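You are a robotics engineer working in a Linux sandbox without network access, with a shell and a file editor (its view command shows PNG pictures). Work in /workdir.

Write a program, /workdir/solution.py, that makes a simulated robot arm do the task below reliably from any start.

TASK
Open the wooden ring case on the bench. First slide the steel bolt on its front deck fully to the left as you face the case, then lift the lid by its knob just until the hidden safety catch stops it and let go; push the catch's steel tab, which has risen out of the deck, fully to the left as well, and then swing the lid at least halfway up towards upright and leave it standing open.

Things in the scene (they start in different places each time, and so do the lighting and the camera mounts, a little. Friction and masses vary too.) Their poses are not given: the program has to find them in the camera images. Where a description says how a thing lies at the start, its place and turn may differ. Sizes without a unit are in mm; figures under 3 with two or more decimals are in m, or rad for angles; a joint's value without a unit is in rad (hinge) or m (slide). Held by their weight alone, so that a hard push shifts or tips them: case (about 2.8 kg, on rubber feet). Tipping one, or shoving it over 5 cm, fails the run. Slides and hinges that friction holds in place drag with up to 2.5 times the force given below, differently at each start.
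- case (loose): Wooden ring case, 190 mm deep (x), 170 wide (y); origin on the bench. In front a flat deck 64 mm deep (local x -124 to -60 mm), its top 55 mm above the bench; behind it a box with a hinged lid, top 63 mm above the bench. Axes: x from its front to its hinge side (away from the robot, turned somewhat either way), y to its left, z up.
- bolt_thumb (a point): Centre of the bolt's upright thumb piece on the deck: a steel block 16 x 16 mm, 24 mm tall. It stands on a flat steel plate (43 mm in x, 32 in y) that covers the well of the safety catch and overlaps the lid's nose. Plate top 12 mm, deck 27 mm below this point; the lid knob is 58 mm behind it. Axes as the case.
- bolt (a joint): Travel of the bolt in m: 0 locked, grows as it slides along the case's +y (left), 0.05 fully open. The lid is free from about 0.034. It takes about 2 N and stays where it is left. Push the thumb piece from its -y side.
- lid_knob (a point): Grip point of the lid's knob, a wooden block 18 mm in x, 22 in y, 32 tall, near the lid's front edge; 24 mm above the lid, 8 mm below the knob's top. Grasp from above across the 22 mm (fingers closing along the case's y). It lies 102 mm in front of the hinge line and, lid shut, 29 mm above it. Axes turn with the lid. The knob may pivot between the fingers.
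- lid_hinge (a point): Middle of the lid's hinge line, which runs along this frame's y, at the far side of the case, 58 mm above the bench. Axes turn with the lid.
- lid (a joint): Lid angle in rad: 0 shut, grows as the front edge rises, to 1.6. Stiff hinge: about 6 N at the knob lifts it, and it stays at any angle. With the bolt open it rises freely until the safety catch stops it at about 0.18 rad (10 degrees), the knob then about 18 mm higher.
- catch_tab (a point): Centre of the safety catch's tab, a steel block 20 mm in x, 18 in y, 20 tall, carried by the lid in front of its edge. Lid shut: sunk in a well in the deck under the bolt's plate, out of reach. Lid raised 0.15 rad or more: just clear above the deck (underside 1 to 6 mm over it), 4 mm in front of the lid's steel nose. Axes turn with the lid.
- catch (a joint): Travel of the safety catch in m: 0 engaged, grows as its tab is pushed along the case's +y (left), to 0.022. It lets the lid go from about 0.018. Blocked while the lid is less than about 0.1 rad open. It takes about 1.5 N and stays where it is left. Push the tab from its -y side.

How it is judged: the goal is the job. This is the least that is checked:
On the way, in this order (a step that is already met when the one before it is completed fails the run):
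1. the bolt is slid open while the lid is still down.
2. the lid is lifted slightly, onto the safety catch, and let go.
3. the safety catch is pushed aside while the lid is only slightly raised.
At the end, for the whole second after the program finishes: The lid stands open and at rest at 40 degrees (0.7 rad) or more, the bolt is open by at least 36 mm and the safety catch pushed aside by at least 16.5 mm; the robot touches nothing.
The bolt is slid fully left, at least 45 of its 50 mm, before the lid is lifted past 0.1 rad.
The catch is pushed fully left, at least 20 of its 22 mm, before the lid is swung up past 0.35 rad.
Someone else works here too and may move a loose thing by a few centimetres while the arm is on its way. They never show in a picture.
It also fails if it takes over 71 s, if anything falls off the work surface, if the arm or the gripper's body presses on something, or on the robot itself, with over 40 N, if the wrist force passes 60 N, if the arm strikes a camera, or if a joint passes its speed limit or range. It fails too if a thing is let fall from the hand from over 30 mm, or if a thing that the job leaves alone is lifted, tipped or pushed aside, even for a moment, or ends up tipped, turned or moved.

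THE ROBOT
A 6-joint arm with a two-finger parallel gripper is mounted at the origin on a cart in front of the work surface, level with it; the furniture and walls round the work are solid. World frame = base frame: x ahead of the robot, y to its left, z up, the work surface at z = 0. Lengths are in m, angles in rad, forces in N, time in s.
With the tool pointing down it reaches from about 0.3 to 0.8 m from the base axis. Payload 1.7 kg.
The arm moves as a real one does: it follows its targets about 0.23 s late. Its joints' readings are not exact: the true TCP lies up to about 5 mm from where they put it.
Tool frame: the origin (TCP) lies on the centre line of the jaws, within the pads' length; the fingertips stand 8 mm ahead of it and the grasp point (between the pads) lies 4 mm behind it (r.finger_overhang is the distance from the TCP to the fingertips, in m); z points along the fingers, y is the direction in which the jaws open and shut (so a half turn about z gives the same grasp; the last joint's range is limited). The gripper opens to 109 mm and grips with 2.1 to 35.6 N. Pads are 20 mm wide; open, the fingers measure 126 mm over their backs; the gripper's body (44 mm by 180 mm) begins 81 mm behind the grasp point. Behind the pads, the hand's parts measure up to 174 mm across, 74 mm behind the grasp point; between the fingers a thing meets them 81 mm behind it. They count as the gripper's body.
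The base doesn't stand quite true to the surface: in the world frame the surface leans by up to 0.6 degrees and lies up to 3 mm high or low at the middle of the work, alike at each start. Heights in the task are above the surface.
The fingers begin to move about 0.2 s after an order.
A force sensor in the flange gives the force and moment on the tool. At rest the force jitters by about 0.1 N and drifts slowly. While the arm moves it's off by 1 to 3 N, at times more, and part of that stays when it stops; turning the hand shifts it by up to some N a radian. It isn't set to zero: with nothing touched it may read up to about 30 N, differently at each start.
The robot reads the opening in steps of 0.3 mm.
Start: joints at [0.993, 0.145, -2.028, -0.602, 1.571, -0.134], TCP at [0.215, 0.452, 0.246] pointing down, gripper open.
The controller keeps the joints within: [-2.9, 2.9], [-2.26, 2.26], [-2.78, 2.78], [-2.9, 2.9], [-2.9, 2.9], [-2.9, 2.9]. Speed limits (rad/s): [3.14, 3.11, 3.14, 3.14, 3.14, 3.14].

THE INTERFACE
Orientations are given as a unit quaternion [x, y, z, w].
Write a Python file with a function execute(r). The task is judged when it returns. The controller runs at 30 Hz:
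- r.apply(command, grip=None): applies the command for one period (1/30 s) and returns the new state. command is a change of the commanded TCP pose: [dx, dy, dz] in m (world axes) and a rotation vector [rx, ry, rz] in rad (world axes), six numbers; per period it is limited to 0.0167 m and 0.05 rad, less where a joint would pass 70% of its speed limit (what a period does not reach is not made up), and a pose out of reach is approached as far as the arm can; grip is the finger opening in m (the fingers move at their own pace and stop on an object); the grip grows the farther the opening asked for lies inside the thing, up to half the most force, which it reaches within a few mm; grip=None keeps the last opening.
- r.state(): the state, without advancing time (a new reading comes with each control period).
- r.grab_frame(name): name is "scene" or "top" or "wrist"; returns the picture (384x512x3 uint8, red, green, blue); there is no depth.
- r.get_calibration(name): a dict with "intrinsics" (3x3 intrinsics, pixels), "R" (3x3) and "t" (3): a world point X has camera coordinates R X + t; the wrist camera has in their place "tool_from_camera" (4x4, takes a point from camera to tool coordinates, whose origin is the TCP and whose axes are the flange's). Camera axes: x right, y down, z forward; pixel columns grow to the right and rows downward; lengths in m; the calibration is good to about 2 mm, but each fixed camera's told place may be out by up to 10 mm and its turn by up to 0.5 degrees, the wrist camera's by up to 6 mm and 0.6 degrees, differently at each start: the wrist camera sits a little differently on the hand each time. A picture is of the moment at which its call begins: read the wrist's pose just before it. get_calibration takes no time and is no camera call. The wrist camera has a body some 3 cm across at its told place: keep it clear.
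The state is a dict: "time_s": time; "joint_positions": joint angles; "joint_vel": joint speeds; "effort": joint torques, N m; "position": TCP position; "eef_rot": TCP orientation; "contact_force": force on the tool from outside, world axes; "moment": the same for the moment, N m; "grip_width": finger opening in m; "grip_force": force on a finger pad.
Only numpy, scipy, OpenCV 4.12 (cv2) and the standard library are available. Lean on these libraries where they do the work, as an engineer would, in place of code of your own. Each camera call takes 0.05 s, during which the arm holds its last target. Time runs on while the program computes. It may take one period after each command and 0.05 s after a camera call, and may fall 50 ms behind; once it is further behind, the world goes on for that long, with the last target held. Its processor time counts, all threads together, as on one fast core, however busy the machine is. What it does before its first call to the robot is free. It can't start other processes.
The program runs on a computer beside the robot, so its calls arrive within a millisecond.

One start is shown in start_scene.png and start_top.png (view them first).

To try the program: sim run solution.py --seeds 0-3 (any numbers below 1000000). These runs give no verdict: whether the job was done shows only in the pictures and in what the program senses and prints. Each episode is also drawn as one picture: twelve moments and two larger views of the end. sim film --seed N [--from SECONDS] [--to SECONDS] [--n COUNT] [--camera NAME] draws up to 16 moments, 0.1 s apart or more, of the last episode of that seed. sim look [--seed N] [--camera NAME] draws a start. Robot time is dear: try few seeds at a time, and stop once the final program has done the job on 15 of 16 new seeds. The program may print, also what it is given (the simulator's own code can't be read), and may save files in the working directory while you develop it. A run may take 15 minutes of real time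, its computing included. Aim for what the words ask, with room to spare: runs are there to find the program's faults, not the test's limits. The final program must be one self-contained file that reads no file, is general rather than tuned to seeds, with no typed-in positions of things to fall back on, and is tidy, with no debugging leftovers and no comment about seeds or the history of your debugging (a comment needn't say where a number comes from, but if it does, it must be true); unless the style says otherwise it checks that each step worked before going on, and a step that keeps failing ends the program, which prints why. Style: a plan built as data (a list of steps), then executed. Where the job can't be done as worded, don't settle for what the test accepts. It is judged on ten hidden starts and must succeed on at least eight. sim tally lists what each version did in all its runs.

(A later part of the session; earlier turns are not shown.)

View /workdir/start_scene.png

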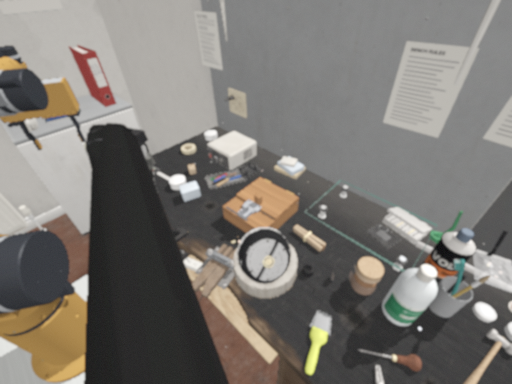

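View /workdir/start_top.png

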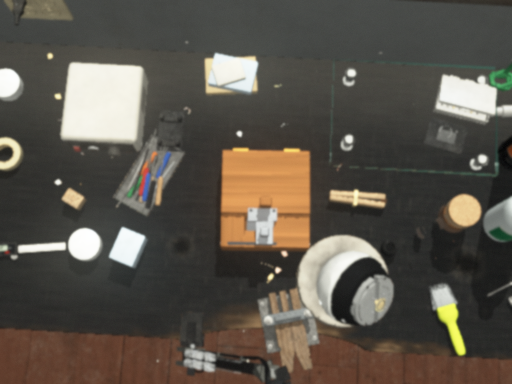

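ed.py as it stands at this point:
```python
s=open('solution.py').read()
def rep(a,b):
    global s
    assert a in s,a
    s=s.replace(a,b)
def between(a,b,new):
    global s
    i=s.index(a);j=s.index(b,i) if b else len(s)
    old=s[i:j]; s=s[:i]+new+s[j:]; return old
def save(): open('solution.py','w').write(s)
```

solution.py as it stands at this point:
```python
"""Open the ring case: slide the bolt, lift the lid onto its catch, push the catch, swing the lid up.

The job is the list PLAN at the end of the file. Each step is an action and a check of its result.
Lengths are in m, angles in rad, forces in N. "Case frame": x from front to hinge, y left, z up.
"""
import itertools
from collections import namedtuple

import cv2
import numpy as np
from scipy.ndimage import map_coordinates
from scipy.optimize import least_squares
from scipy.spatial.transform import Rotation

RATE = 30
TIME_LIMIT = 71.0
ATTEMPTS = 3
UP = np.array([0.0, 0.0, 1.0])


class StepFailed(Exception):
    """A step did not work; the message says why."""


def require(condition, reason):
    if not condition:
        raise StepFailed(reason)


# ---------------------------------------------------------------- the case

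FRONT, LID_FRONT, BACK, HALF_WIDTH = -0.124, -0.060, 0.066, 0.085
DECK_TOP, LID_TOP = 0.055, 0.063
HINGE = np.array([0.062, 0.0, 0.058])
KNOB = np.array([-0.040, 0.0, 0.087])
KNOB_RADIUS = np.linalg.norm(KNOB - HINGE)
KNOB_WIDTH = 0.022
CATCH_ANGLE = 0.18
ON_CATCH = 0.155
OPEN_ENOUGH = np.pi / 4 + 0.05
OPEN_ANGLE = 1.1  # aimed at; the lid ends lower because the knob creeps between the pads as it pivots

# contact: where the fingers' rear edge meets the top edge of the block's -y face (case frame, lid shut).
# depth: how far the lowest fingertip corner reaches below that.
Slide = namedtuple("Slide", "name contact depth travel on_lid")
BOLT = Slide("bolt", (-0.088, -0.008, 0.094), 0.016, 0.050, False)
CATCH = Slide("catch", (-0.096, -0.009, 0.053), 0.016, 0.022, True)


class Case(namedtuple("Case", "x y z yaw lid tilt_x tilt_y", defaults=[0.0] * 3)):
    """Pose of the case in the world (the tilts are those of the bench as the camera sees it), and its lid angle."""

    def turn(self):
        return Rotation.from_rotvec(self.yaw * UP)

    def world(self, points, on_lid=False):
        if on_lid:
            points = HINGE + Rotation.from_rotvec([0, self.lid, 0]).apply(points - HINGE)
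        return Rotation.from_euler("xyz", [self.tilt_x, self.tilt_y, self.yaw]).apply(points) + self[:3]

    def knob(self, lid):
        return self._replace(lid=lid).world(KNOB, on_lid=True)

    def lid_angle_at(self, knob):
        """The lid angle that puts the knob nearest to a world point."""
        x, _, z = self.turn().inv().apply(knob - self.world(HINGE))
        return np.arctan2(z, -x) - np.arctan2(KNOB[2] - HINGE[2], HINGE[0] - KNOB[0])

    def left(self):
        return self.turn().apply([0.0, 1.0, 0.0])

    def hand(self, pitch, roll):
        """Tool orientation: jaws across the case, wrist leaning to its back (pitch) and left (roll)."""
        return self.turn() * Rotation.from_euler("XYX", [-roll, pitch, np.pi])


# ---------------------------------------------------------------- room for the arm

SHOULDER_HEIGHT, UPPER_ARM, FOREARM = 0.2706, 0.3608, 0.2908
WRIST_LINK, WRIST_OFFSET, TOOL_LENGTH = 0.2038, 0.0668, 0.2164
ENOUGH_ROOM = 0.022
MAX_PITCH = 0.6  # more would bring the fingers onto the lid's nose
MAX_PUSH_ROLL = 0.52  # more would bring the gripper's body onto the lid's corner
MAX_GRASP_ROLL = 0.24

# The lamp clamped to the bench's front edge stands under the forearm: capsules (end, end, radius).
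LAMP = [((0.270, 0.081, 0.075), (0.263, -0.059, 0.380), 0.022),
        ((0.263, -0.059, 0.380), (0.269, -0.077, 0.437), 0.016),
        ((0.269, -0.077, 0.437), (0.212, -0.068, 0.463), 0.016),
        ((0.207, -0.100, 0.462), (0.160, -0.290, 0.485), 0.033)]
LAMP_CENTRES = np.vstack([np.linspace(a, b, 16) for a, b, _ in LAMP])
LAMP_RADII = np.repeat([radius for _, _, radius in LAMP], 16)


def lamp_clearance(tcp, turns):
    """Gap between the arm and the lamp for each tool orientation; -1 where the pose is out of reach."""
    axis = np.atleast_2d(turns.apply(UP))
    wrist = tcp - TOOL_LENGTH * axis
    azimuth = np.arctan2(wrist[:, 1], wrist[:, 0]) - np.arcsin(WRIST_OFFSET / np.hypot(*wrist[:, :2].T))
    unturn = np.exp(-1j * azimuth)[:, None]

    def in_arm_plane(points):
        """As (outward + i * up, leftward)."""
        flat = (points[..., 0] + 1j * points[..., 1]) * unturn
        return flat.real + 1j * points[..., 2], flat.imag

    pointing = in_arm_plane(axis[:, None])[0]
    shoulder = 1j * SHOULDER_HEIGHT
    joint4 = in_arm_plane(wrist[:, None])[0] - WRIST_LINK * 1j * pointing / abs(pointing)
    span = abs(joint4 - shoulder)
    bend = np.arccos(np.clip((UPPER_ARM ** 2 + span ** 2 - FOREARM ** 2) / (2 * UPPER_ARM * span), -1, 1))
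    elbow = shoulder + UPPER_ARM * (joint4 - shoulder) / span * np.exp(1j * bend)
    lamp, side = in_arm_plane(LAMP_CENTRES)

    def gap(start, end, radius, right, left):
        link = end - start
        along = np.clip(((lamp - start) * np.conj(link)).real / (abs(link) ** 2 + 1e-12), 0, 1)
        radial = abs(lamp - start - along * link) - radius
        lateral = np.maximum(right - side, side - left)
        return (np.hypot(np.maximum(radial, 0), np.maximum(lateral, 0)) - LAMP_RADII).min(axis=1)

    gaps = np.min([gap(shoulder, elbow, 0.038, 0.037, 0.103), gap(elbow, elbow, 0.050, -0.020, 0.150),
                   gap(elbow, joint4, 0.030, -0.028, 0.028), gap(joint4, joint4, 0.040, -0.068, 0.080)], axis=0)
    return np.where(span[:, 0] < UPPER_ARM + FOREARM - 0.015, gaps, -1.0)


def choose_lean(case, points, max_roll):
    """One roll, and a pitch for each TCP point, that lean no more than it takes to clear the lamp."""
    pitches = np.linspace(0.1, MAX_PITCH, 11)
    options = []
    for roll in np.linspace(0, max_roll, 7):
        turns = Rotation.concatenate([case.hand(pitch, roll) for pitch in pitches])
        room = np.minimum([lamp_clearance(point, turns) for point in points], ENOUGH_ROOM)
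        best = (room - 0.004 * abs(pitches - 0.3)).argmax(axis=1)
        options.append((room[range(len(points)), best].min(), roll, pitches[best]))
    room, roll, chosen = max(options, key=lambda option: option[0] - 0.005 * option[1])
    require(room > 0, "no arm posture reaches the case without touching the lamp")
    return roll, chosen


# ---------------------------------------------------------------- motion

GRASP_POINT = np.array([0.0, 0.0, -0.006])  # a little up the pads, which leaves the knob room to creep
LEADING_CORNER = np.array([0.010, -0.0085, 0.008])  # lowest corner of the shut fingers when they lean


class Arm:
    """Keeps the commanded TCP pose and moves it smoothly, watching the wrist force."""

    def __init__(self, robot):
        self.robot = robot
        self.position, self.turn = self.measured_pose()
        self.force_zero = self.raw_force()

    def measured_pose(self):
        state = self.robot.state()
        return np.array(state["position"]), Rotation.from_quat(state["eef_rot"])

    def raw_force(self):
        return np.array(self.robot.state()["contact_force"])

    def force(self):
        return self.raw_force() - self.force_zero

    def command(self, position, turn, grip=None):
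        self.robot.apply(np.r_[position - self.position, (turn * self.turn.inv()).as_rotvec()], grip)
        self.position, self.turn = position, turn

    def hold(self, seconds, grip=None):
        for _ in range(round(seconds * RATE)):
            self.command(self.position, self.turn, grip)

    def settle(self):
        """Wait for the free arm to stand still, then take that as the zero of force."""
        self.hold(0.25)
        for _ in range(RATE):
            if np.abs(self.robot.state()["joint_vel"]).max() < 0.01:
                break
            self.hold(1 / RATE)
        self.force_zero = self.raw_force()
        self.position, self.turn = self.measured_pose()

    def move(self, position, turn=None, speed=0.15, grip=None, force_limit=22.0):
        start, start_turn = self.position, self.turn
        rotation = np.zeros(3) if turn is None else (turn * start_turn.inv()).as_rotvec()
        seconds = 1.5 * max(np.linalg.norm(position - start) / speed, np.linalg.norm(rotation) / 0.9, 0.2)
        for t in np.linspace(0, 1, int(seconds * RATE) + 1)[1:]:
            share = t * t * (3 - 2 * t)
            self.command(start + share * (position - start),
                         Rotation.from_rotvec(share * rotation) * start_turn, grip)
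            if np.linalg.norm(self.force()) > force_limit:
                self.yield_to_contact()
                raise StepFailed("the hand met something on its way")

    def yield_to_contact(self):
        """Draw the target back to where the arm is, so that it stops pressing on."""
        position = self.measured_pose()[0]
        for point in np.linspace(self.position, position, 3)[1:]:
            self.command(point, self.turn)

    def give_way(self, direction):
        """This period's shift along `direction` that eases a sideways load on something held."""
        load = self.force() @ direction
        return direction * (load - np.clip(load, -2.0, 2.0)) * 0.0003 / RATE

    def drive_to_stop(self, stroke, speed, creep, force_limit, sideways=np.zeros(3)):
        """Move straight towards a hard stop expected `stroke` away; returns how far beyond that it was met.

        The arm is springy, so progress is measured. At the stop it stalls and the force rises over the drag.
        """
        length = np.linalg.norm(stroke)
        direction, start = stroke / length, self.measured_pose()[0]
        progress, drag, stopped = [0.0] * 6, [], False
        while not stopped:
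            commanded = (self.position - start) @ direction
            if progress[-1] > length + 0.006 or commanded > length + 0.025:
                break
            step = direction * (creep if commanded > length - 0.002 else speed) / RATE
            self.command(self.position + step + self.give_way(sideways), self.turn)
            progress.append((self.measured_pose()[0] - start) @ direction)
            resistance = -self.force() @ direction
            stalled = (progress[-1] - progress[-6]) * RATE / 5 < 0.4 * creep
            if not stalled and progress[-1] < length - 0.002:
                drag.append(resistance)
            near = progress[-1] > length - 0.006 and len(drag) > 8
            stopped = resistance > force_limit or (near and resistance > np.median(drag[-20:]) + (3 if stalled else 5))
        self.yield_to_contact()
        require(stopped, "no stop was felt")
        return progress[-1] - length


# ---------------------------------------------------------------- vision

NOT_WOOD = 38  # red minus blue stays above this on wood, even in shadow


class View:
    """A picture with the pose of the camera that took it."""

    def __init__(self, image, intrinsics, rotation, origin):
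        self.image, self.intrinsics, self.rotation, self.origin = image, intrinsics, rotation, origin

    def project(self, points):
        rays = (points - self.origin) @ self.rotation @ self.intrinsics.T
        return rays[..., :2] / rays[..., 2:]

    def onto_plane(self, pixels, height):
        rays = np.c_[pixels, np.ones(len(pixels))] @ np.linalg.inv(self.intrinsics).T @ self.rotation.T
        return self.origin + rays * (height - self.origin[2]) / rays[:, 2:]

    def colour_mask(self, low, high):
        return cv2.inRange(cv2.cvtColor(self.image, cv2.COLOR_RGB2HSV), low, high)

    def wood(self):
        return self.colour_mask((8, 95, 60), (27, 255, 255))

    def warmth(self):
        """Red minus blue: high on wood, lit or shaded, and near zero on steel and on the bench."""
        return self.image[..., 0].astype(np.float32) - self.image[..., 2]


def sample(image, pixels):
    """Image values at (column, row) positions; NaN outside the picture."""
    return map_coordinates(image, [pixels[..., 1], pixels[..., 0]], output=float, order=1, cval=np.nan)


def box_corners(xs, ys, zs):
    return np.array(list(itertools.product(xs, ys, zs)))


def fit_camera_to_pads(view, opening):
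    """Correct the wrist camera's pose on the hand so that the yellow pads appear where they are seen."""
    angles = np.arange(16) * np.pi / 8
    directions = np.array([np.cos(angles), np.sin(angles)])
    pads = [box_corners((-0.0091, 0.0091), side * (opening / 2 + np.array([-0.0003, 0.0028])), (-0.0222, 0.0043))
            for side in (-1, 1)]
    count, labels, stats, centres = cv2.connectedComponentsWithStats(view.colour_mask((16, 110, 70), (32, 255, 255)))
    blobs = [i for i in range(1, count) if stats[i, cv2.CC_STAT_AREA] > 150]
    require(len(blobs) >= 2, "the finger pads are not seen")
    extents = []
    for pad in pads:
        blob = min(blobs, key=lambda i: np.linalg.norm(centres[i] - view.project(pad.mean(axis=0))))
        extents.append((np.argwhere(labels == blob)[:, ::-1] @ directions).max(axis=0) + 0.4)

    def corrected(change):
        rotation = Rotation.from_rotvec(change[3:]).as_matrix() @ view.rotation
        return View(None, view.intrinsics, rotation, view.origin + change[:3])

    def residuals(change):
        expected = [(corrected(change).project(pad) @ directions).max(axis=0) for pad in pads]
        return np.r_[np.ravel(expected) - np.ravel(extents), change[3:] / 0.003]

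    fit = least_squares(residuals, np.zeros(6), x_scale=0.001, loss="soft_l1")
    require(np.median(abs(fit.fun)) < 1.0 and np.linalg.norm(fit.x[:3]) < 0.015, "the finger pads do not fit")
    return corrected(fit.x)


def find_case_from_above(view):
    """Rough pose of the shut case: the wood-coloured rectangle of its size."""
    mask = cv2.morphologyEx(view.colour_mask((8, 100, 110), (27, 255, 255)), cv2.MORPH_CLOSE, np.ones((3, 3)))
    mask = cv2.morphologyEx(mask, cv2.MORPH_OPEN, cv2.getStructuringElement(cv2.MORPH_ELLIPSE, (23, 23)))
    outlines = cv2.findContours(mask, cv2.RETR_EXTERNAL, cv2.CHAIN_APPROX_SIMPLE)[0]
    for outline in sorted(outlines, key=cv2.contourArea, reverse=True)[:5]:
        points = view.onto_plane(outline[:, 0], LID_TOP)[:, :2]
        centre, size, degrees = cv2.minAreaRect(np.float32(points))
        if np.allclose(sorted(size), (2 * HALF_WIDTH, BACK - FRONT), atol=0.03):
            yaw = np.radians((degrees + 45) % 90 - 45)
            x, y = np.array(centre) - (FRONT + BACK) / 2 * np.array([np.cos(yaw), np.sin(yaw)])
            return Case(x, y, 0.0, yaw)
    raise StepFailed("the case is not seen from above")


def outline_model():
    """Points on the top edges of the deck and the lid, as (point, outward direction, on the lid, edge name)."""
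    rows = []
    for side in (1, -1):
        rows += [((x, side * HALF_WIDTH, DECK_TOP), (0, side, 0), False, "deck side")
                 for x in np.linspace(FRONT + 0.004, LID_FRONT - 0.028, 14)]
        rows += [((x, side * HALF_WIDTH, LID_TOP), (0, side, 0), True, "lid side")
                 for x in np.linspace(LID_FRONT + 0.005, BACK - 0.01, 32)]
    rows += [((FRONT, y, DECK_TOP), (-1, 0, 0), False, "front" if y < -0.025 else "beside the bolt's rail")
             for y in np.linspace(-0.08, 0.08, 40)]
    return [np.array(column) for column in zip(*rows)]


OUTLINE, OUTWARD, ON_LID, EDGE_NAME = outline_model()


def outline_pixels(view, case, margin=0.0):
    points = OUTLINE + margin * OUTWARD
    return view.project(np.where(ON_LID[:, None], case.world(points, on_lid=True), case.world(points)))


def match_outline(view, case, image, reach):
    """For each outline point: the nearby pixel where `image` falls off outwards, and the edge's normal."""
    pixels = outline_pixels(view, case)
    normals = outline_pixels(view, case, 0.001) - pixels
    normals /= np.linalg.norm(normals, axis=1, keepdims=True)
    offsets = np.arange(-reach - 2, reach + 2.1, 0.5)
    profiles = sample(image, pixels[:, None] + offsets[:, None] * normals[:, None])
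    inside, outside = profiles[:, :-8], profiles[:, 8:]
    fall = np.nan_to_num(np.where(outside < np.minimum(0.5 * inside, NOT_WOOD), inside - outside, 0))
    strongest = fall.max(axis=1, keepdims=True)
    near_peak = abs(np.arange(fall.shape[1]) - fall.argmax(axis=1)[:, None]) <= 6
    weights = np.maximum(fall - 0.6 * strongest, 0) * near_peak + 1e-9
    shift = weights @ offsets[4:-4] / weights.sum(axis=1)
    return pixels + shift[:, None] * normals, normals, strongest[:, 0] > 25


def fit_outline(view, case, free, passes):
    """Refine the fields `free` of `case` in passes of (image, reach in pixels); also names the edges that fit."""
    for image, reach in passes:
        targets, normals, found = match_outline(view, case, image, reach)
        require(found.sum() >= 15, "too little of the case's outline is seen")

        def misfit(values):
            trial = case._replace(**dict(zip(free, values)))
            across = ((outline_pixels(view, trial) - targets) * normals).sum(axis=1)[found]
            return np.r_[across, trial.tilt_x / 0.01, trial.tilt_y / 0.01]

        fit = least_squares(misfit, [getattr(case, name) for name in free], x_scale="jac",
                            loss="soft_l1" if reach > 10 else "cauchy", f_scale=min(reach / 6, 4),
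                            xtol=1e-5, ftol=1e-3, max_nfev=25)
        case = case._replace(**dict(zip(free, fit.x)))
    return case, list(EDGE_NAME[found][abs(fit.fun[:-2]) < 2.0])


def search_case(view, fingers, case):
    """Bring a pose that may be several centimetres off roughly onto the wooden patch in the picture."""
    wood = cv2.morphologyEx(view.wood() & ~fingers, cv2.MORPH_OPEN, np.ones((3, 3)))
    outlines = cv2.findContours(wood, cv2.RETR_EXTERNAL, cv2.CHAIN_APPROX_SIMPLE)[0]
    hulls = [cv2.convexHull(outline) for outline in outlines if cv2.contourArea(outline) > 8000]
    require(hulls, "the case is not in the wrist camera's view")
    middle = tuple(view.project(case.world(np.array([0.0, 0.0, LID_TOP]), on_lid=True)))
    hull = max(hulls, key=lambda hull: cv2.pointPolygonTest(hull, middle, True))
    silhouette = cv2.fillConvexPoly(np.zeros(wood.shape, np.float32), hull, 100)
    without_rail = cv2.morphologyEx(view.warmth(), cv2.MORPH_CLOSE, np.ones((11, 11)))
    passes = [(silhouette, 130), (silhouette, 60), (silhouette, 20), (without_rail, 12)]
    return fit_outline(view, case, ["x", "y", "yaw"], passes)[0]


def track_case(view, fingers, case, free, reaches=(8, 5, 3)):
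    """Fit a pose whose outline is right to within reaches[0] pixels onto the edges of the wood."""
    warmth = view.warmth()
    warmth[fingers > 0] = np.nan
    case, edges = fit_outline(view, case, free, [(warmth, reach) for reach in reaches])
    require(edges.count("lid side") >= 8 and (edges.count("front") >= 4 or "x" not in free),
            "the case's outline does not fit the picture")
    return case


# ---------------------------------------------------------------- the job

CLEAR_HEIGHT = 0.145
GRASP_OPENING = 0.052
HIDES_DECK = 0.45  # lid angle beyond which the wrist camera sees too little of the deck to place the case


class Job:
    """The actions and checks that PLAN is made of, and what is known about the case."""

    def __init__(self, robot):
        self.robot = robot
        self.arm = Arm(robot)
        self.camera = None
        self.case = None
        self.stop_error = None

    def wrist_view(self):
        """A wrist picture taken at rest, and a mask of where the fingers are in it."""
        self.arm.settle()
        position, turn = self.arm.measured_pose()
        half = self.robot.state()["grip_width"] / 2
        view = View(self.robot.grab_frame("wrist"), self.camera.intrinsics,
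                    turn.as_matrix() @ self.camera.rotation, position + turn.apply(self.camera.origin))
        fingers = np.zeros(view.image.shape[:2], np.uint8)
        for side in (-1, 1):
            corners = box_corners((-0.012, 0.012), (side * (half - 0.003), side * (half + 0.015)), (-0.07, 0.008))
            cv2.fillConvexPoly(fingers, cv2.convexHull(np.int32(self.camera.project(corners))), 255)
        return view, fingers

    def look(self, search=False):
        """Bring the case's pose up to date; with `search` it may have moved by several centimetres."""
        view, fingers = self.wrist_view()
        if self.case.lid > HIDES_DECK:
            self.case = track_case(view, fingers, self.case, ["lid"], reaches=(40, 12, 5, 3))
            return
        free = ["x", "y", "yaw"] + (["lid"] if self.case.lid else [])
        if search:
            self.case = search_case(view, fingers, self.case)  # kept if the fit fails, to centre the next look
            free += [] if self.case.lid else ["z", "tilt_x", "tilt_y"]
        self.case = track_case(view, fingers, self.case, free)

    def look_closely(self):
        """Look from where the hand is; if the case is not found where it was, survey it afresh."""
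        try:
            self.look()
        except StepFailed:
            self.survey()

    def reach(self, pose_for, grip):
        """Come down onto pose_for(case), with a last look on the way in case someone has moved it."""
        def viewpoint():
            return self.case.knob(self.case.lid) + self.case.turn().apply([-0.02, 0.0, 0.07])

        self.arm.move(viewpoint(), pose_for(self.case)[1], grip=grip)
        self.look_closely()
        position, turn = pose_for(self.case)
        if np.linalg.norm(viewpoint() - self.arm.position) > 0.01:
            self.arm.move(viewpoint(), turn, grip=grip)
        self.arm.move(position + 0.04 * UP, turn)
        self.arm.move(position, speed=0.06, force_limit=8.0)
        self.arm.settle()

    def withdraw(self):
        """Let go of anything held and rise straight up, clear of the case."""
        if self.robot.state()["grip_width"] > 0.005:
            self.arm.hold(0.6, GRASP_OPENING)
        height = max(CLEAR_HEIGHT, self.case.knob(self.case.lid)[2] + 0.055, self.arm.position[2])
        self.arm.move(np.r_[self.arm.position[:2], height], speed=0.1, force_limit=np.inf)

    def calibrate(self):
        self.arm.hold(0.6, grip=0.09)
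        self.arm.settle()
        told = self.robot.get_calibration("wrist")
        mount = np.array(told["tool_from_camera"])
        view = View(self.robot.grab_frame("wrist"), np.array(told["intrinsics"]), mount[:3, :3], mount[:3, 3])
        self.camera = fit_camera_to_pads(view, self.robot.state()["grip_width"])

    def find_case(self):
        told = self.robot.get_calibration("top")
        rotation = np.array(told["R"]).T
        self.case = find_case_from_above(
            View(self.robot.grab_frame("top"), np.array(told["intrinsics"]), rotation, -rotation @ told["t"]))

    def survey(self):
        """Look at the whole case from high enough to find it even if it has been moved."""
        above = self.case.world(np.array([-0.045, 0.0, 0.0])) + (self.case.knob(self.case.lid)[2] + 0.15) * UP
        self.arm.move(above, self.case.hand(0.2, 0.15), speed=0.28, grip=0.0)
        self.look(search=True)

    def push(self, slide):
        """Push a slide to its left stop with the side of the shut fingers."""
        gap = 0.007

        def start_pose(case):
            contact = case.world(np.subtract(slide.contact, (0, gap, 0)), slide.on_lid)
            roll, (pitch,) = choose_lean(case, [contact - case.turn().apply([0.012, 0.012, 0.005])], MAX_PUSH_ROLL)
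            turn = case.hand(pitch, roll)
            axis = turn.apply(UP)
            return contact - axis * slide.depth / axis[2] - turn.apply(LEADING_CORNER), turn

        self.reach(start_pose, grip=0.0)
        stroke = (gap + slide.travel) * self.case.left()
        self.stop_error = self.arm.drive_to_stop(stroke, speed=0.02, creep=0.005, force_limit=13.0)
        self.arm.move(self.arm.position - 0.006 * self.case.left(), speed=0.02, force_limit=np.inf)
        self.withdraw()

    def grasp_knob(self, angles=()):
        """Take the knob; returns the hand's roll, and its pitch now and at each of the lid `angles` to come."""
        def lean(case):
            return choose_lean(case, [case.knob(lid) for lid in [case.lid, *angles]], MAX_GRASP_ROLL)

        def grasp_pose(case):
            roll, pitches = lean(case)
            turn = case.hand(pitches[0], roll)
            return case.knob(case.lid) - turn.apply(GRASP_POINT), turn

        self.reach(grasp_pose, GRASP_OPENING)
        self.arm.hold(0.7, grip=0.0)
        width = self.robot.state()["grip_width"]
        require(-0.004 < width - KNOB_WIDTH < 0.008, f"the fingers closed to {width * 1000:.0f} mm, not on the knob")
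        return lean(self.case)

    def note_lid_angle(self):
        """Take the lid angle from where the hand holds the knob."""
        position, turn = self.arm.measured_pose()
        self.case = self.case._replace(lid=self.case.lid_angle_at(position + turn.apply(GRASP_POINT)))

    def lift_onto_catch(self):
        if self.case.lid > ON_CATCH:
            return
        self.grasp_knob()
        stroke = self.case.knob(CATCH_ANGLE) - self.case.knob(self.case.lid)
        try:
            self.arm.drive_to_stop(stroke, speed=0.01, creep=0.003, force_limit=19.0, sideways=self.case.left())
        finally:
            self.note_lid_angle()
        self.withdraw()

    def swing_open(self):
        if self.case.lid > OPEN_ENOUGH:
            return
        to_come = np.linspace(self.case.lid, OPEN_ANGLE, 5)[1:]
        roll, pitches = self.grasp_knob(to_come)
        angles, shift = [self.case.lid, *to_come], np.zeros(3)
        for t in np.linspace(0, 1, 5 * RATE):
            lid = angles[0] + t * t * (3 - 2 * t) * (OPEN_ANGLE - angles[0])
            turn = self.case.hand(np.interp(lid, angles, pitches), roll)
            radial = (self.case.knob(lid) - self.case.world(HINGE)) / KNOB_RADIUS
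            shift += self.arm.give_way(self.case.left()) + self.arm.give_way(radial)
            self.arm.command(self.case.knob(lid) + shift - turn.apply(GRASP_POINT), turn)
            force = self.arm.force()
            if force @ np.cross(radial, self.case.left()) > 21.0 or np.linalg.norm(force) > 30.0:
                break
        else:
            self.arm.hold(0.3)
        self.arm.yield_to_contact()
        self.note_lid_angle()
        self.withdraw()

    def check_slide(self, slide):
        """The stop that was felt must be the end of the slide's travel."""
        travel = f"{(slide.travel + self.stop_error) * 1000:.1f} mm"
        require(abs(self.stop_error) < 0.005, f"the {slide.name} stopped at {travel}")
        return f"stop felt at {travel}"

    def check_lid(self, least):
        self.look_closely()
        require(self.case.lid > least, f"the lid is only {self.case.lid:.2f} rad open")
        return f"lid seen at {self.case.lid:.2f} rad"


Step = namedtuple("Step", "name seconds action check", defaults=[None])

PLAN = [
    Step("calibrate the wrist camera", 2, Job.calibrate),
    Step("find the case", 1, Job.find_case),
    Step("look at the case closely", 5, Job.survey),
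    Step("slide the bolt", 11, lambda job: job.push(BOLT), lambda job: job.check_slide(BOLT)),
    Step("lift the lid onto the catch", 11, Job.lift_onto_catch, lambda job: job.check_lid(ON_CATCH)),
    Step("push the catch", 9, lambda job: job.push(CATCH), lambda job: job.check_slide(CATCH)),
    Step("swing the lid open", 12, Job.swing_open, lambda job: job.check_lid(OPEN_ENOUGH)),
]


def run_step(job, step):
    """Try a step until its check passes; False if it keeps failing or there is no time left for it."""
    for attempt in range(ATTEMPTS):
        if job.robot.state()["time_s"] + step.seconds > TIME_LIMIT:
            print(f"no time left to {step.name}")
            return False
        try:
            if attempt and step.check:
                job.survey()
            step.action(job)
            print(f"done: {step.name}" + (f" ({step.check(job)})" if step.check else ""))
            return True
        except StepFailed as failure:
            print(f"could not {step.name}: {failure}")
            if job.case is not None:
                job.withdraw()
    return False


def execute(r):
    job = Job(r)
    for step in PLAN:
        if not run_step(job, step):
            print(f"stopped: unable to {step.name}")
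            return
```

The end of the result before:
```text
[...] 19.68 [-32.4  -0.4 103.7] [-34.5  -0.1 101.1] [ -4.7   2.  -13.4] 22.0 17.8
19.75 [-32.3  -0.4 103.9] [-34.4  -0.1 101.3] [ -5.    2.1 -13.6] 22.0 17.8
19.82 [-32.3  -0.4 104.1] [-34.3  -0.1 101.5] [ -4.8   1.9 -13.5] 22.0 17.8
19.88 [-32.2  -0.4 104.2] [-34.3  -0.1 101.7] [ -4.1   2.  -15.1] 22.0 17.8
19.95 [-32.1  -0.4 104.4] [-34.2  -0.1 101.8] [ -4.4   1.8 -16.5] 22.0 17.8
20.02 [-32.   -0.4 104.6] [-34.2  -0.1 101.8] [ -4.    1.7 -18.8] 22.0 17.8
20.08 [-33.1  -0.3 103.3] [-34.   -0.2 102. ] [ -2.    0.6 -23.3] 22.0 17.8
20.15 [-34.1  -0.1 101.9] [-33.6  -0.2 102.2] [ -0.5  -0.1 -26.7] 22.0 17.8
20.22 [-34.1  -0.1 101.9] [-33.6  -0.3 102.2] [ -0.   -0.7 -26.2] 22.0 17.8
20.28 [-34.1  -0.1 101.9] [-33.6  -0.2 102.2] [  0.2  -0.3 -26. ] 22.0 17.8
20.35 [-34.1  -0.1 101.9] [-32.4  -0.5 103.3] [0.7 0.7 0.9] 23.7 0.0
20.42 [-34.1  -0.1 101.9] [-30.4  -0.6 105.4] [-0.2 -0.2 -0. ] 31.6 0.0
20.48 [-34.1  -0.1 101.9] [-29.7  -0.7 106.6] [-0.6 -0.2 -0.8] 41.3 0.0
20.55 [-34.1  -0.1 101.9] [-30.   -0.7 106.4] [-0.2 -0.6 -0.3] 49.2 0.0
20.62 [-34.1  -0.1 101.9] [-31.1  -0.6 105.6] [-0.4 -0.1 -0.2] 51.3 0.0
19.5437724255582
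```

```bash
cd /workdir; python3 - <<'E'
from ed import *
rep('''            stopped = resistance > force_limit or (near and resistance > np.median(drag[-20:]) + (3 if stalled else 5))
''','''            rise = 3.0 if stalled or progress[-1] > length else 5.0
            stopped = resistance > force_limit or (near and resistance > np.median(drag[-20:]) + rise)
''')
rep("creep=0.003","creep=0.002")
rep('''"lift the lid onto the catch", 11''','''"lift the lid onto the catch", 13''')
save()
E
sim run solution.py --seeds 200-203 | grep -v -e 'calibrate' -e 'done: find' -e 'done: look' -e printed
```

```text
seed 200: ran (42.35 s)
  peaks (forces smoothed over 0.04 s; joint_speed as a share of its limit): {'wrist_N': 19.64, 'joint_speed': 0.45}
    done: slide the bolt (stop felt at 49.8 mm)
    done: lift the lid onto the catch (lid seen at 0.18 rad)
    done: push the catch (stop felt at 21.6 mm)
    done: swing the lid open (lid seen at 1.04 rad)
seed 201: ran (41.72 s)
  peaks (forces smoothed over 0.04 s; joint_speed as a share of its limit): {'wrist_N': 15.21, 'joint_speed': 0.25}
    done: slide the bolt (stop felt at 49.6 mm)
    done: lift the lid onto the catch (lid seen at 0.18 rad)
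    done: push the catch (stop felt at 21.5 mm)
    done: swing the lid open (lid seen at 1.04 rad)
seed 202: ran (41.98 s)
  peaks (forces smoothed over 0.04 s; joint_speed as a share of its limit): {'wrist_N': 16.15, 'joint_speed': 0.21}
    done: slide the bolt (stop felt at 49.5 mm)
    done: lift the lid onto the catch (lid seen at 0.19 rad)
    done: push the catch (stop felt at 20.3 mm)
    done: swing the lid open (lid seen at 1.02 rad)
seed 203: ran (44.2 s)
  peaks (forces smoothed over 0.04 s; joint_speed as a share of its limit): {'wrist_N': 15.49, 'joint_speed': 0.35}; upsets: ['case was moved 23 mm at 5.5 s']
    done: slide the bolt (stop felt at 50.4 mm)
    done: lift the lid onto the catch (lid seen at 0.18 rad)
    done: push the catch (stop felt at 20.9 mm)
    done: swing the lid open (lid seen at 1.04 rad)
seed 200 drawn, picture: /workdir/pics/film_22_200.png
seed 201 drawn, picture: /workdir/pics/film_22_201.png
seed 202 drawn, picture: /workdir/pics/film_22_202.png
seed 203 drawn, picture: /workdir/pics/film_22_203.png
4 run
```

```bash
cd /workdir; for r in 204-207 208-211 212-215; do sim run solution.py --seeds $r | grep -v -e 'calibrate' -e 'done: find' -e 'done: look' -e printed -e drawn; done; python3 - <<'E'
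import cv2,glob,numpy as np
for k,rg in enumerate((range(200,208),range(208,216))):
    o=[]
    for s in rg:
        im=cv2.imread(sorted(glob.glob(f'pics/film_*_{s}.png'))[-1])[675:]; im=np.hstack([im[:,:520],im[:,720:1060]]).copy(); cv2.putText(im,str(s),(5,45),0,.8,(0,255,255),2); o.append(im)
    cv2.imwrite(f'e{k}.png',np.vstack([np.hstack(o[i:i+2]) for i in range(0,8,2)]))
E
```

View /workdir/e0.png

View /workdir/e1.png

```text
seed 204: ran (43.12 s)
  peaks (forces smoothed over 0.04 s; joint_speed as a share of its limit): {'wrist_N': 21.7, 'joint_speed': 0.41}
    done: slide the bolt (stop felt at 50.6 mm)
    done: lift the lid onto the catch (lid seen at 0.18 rad)
    done: push the catch (stop felt at 22.8 mm)
    done: swing the lid open (lid seen at 0.97 rad)
seed 205: ran (43.9 s)
  peaks (forces smoothed over 0.04 s; joint_speed as a share of its limit): {'wrist_N': 17.13, 'joint_speed': 0.31}; upsets: ['case was moved 21 mm at 5.0 s']
    done: slide the bolt (stop felt at 50.3 mm)
    done: lift the lid onto the catch (lid seen at 0.17 rad)
    done: push the catch (stop felt at 21.4 mm)
    done: swing the lid open (lid seen at 1.01 rad)
seed 206: ran (43.77 s)
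  peaks (forces smoothed over 0.04 s; joint_speed as a share of its limit): {'wrist_N': 15.97, 'joint_speed': 0.32}; upsets: ['case was moved 22 mm at 5.2 s']
    done: slide the bolt (stop felt at 50.6 mm)
    done: lift the lid onto the catch (lid seen at 0.18 rad)
    done: push the catch (stop felt at 22.0 mm)
    done: swing the lid open (lid seen at 1.03 rad)
seed 207: ran (41.18 s)
  peaks (forces smoothed over 0.04 s; joint_speed as a share of its limit): {'wrist_N': 12.61, 'joint_speed': 0.34}; upsets: ['case was moved 16 mm at 3.0 s']
    done: slide the bolt (stop felt at 50.0 mm)
    done: lift the lid onto the catch (lid seen at 0.18 rad)
    done: push the catch (stop felt at 22.0 mm)
    done: swing the lid open (lid seen at 1.07 rad)
4 run
seed 208: ran (41.48 s)
  peaks (forces smoothed over 0.04 s; joint_speed as a share of its limit): {'wrist_N': 13.94, 'joint_speed': 0.26}
    done: slide the bolt (stop felt at 49.6 mm)
    done: lift the lid onto the catch (lid seen at 0.18 rad)
    done: push the catch (stop felt at 21.7 mm)
    done: swing the lid open (lid seen at 1.05 rad)
seed 209: ran (42.05 s)
  peaks (forces smoothed over 0.04 s; joint_speed as a share of its limit): {'wrist_N': 24.42, 'joint_speed': 0.22}
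    done: slide the bolt (stop felt at 49.9 mm)
    done: lift the lid onto the catch (lid seen at 0.18 rad)
    done: push the catch (stop felt at 21.1 mm)
    done: swing the lid open (lid seen at 0.95 rad)
seed 210: ran (43.57 s)
  peaks (forces smoothed over 0.04 s; joint_speed as a share of its limit): {'wrist_N': 15.88, 'joint_speed': 0.29}; upsets: ['case was moved 23 mm at 4.8 s']
    done: slide the bolt (stop felt at 49.6 mm)
    done: lift the lid onto the catch (lid seen at 0.18 rad)
    done: push the catch (stop felt at 21.4 mm)
    done: swing the lid open (lid seen at 1.05 rad)
seed 211: ran (44.1 s)
  peaks (forces smoothed over 0.04 s; joint_speed as a share of its limit): {'wrist_N': 20.99, 'joint_speed': 0.29}; upsets: ['case was moved 22 mm at 5.1 s']
    done: slide the bolt (stop felt at 50.3 mm)
    done: lift the lid onto the catch (lid seen at 0.18 rad)
    done: push the catch (stop felt at 21.7 mm)
    done: swing the lid open (lid seen at 1.02 rad)
4 run
seed 212: ran (43.32 s)
  peaks (forces smoothed over 0.04 s; joint_speed as a share of its limit): {'wrist_N': 17.1, 'joint_speed': 0.23}
    done: slide the bolt (stop felt at 49.1 mm)
    done: lift the lid onto the catch (lid seen at 0.18 rad)
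    done: push the catch (stop felt at 20.4 mm)
    done: swing the lid open (lid seen at 0.98 rad)
seed 213: ran (41.25 s)
  peaks (forces smoothed over 0.04 s; joint_speed as a share of its limit): {'wrist_N': 16.32, 'joint_speed': 0.22}
    done: slide the bolt (stop felt at 50.4 mm)
    done: lift the lid onto the catch (lid seen at 0.18 rad)
    done: push the catch (stop felt at 21.5 mm)
    done: swing the lid open (lid seen at 1.05 rad)
seed 214: ran (41.72 s)
  peaks (forces smoothed over 0.04 s; joint_speed as a share of its limit): {'wrist_N': 16.01, 'joint_speed': 0.22}; upsets: ['case was moved 24 mm at 3.4 s']
    done: slide the bolt (stop felt at 50.0 mm)
    done: lift the lid onto the catch (lid seen at 0.18 rad)
    done: push the catch (stop felt at 21.1 mm)
    done: swing the lid open (lid seen at 1.03 rad)
seed 215: ran (41.78 s)
  peaks (forces smoothed over 0.04 s; joint_speed as a share of its limit): {'wrist_N': 16.3, 'joint_speed': 0.21}; upsets: ['case was moved 25 mm at 3.6 s']
    done: slide the bolt (stop felt at 49.5 mm)
    done: lift the lid onto the catch (lid seen at 0.18 rad)
    done: push the catch (stop felt at 20.9 mm)
    done: swing the lid open (lid seen at 1.01 rad)
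4 run
```

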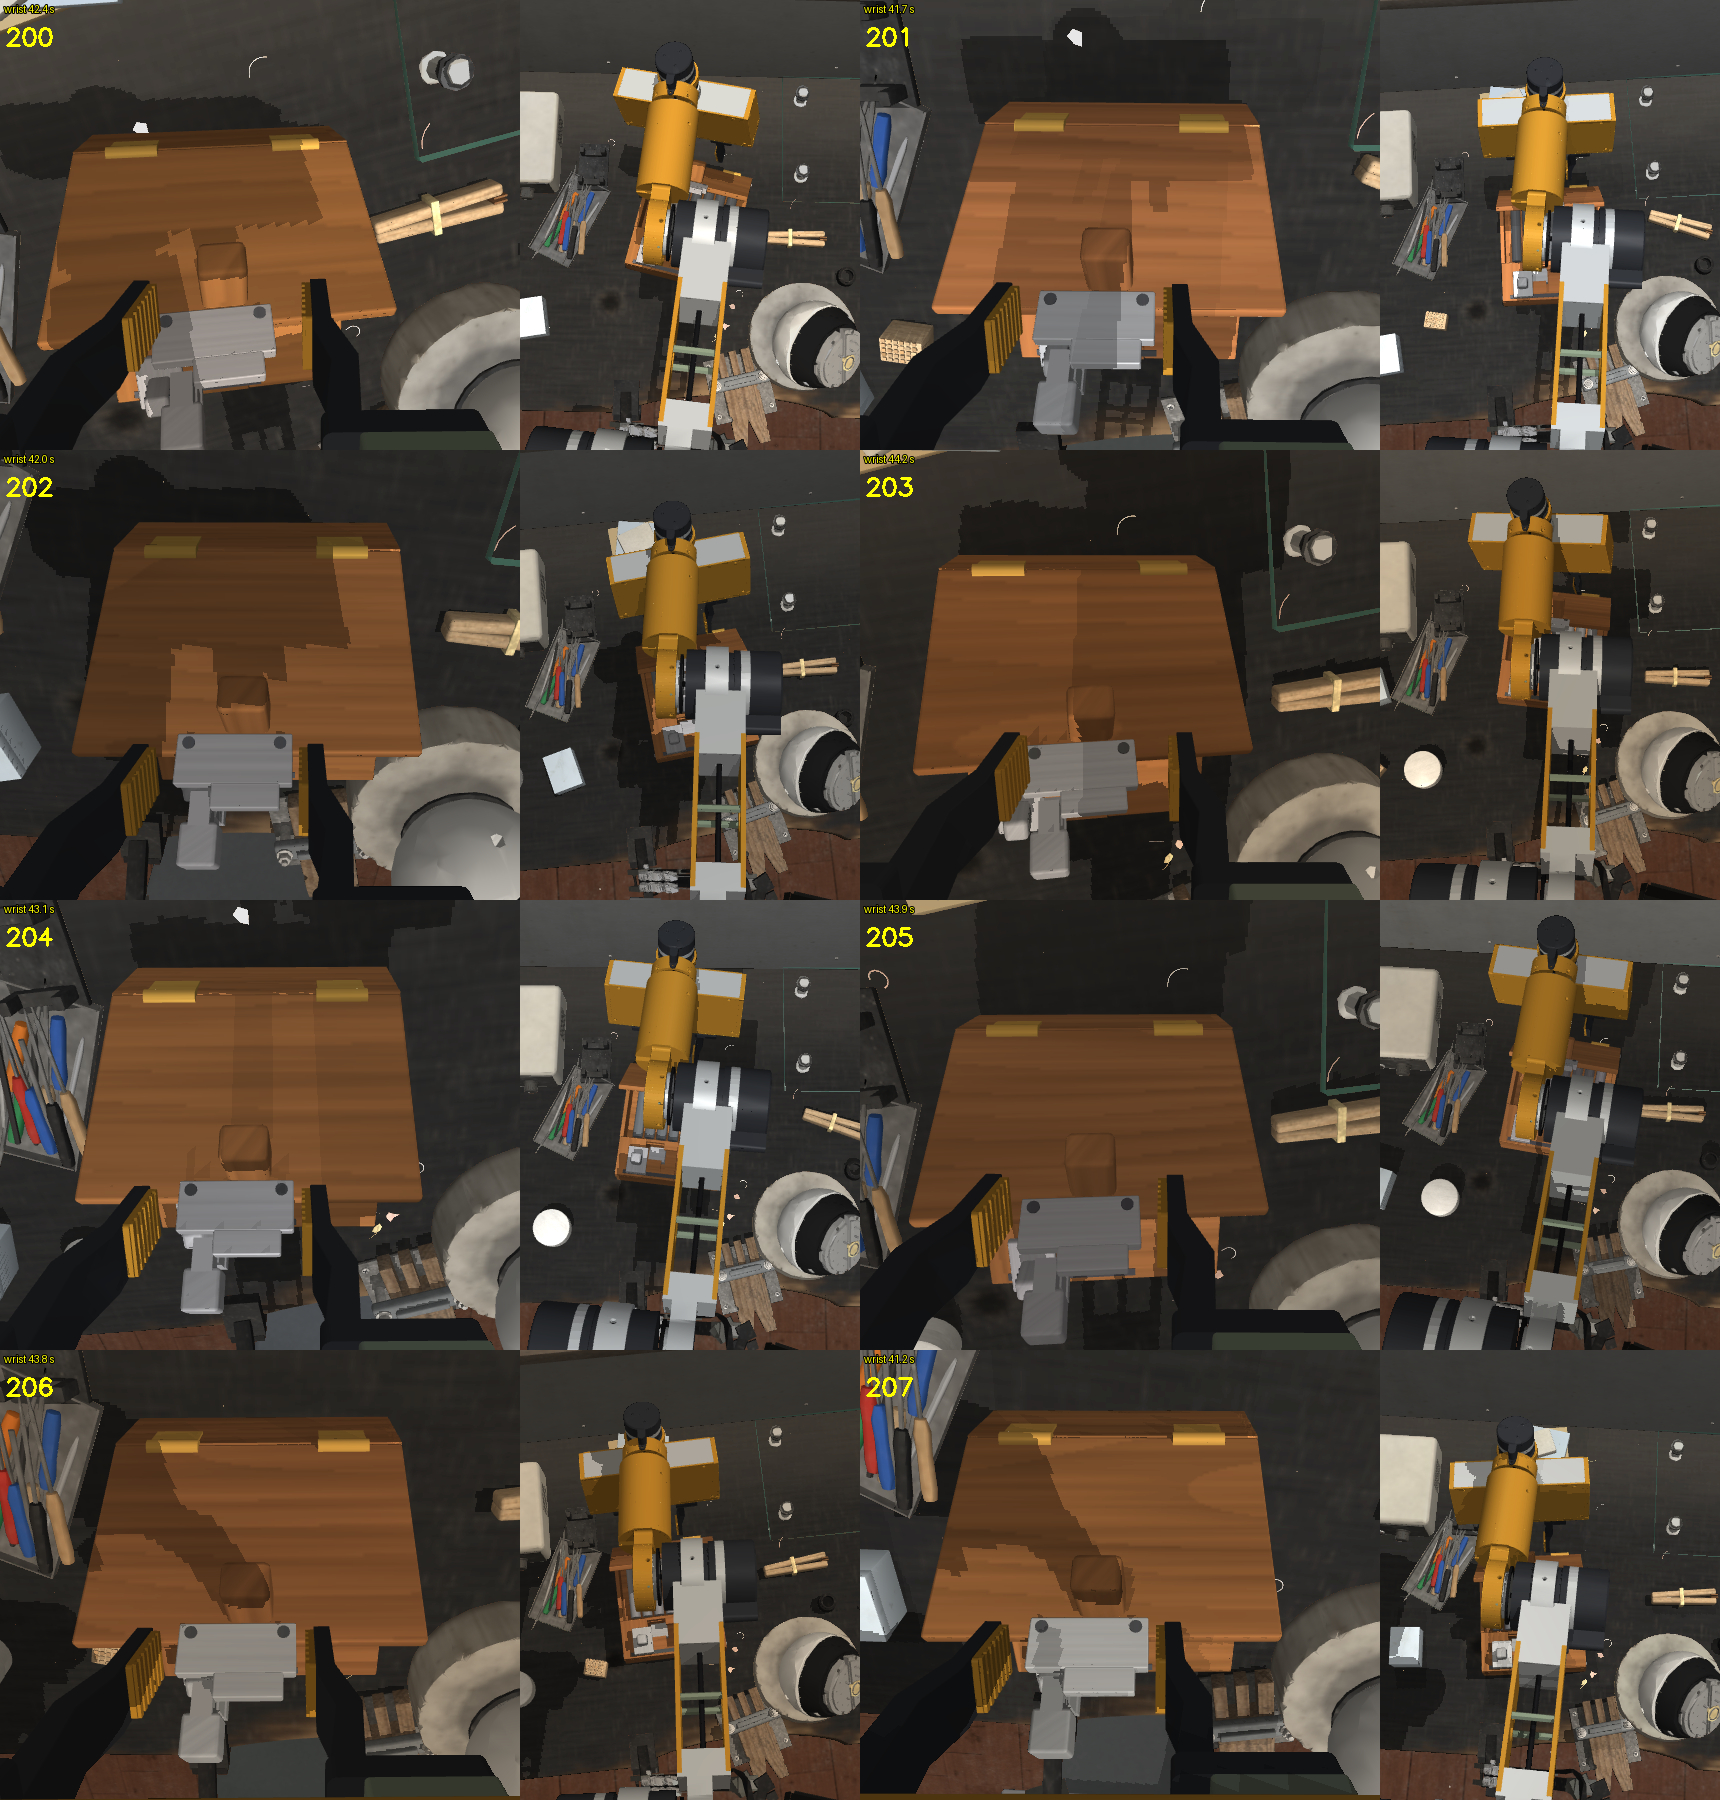

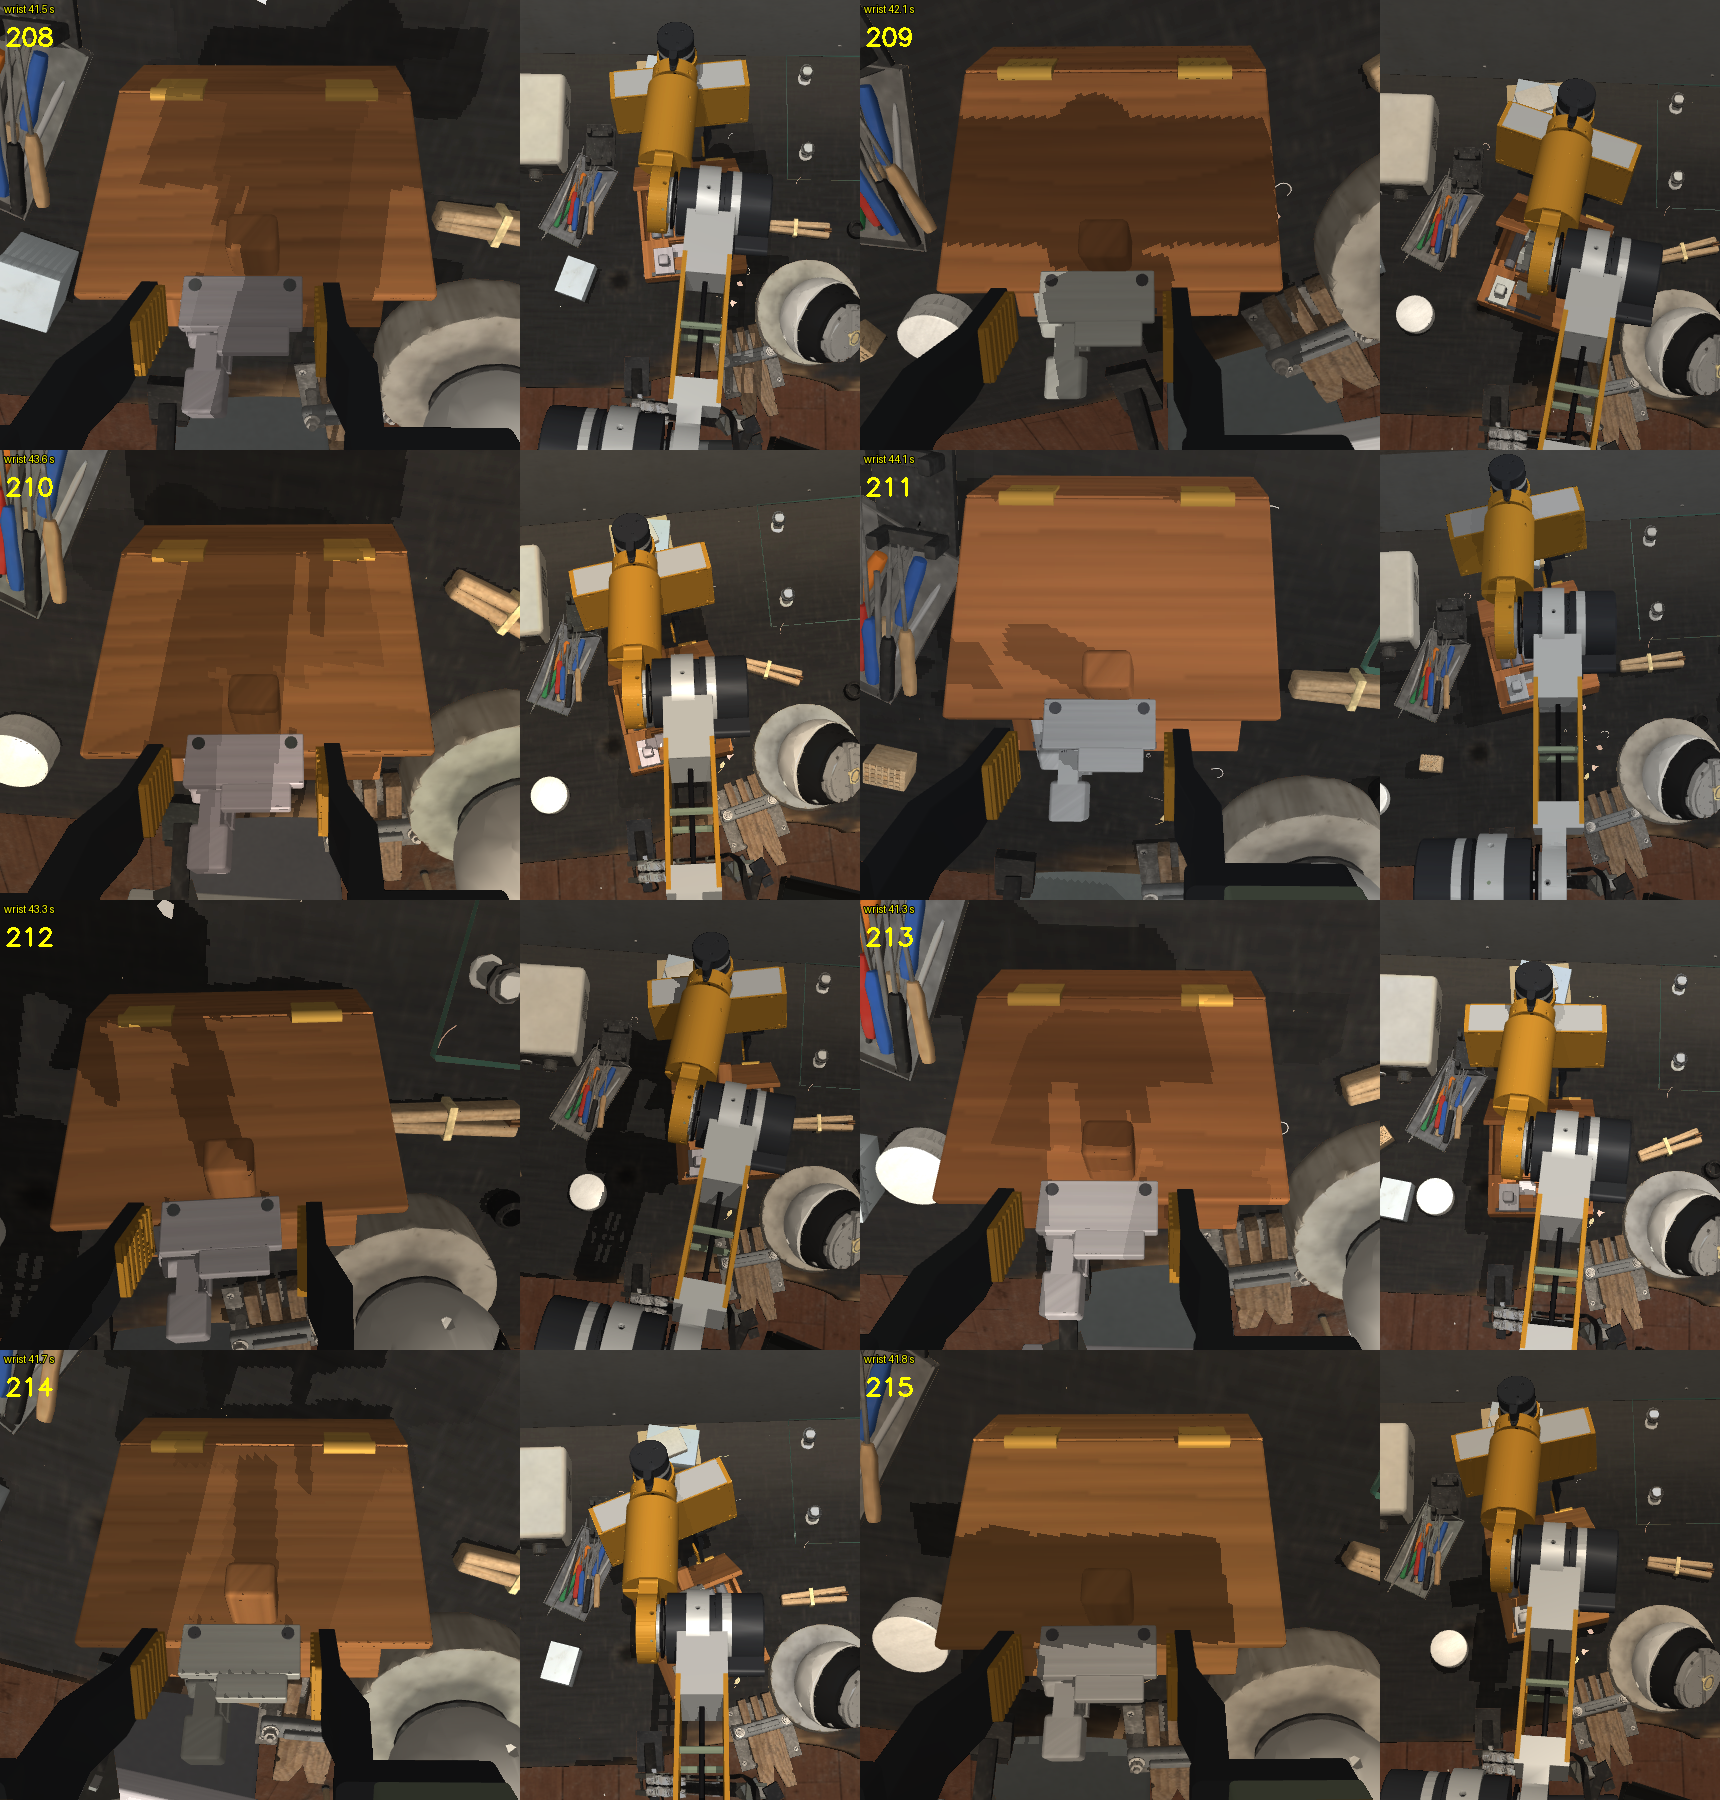

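```bash
cd /workdir; sim tally; grep -n -i -E 'seed|debug|open\(|pickle' solution.py; wc -l solution.py
```

```text
version 1, p0.py: 1 runs, on seeds 0; peak wrist force 0 N, highest fall 0 mm, largest shift of a thing to be left alone 0 mm
version 2, p1.py: 1 runs, on seeds 0; peak wrist force 2 N, highest fall 0 mm, largest shift of a thing to be left alone 0 mm
version 3, p1.py: 1 runs, on seeds 0; peak wrist force 1 N, highest fall 0 mm, largest shift of a thing to be left alone 0 mm
version 4, p2.py: 1 runs, on seeds 0; peak wrist force 1 N, highest fall 0 mm, largest shift of a thing to be left alone 0 mm
version 5, dev.py: 1 runs, on seeds 4; peak wrist force 13 N, highest fall 0 mm, largest shift of a thing to be left alone 0 mm
version 6, dev.py: 1 runs, on seeds 4; peak wrist force 22 N, highest fall 0 mm, largest shift of a thing to be left alone 0 mm
version 7, dev.py: 3 runs, on seeds 15,22,29; peak wrist force 21 N, highest fall 0 mm, largest shift of a thing to be left alone 0 mm
version 8, dev.py: 4 runs, on seeds 3,15,22,29; peak wrist force 24 N, highest fall 0 mm, largest shift of a thing to be left alone 0 mm
version 9, solution.py: 4 runs, on seeds 100-103; peak wrist force 26 N, highest fall 0 mm, largest shift of a thing to be left alone 0 mm
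version 10, dev.py: 1 runs, on seeds 102; peak wrist force 25 N, highest fall 0 mm, largest shift of a thing to be left alone 0 mm
version 11, solution.py as it stands: 16 runs, on seeds 200-215; peak wrist force 24 N, highest fall 0 mm, largest shift of a thing to be left alone 0 mm
532:    def swing_open(self):
602 solution.py
```

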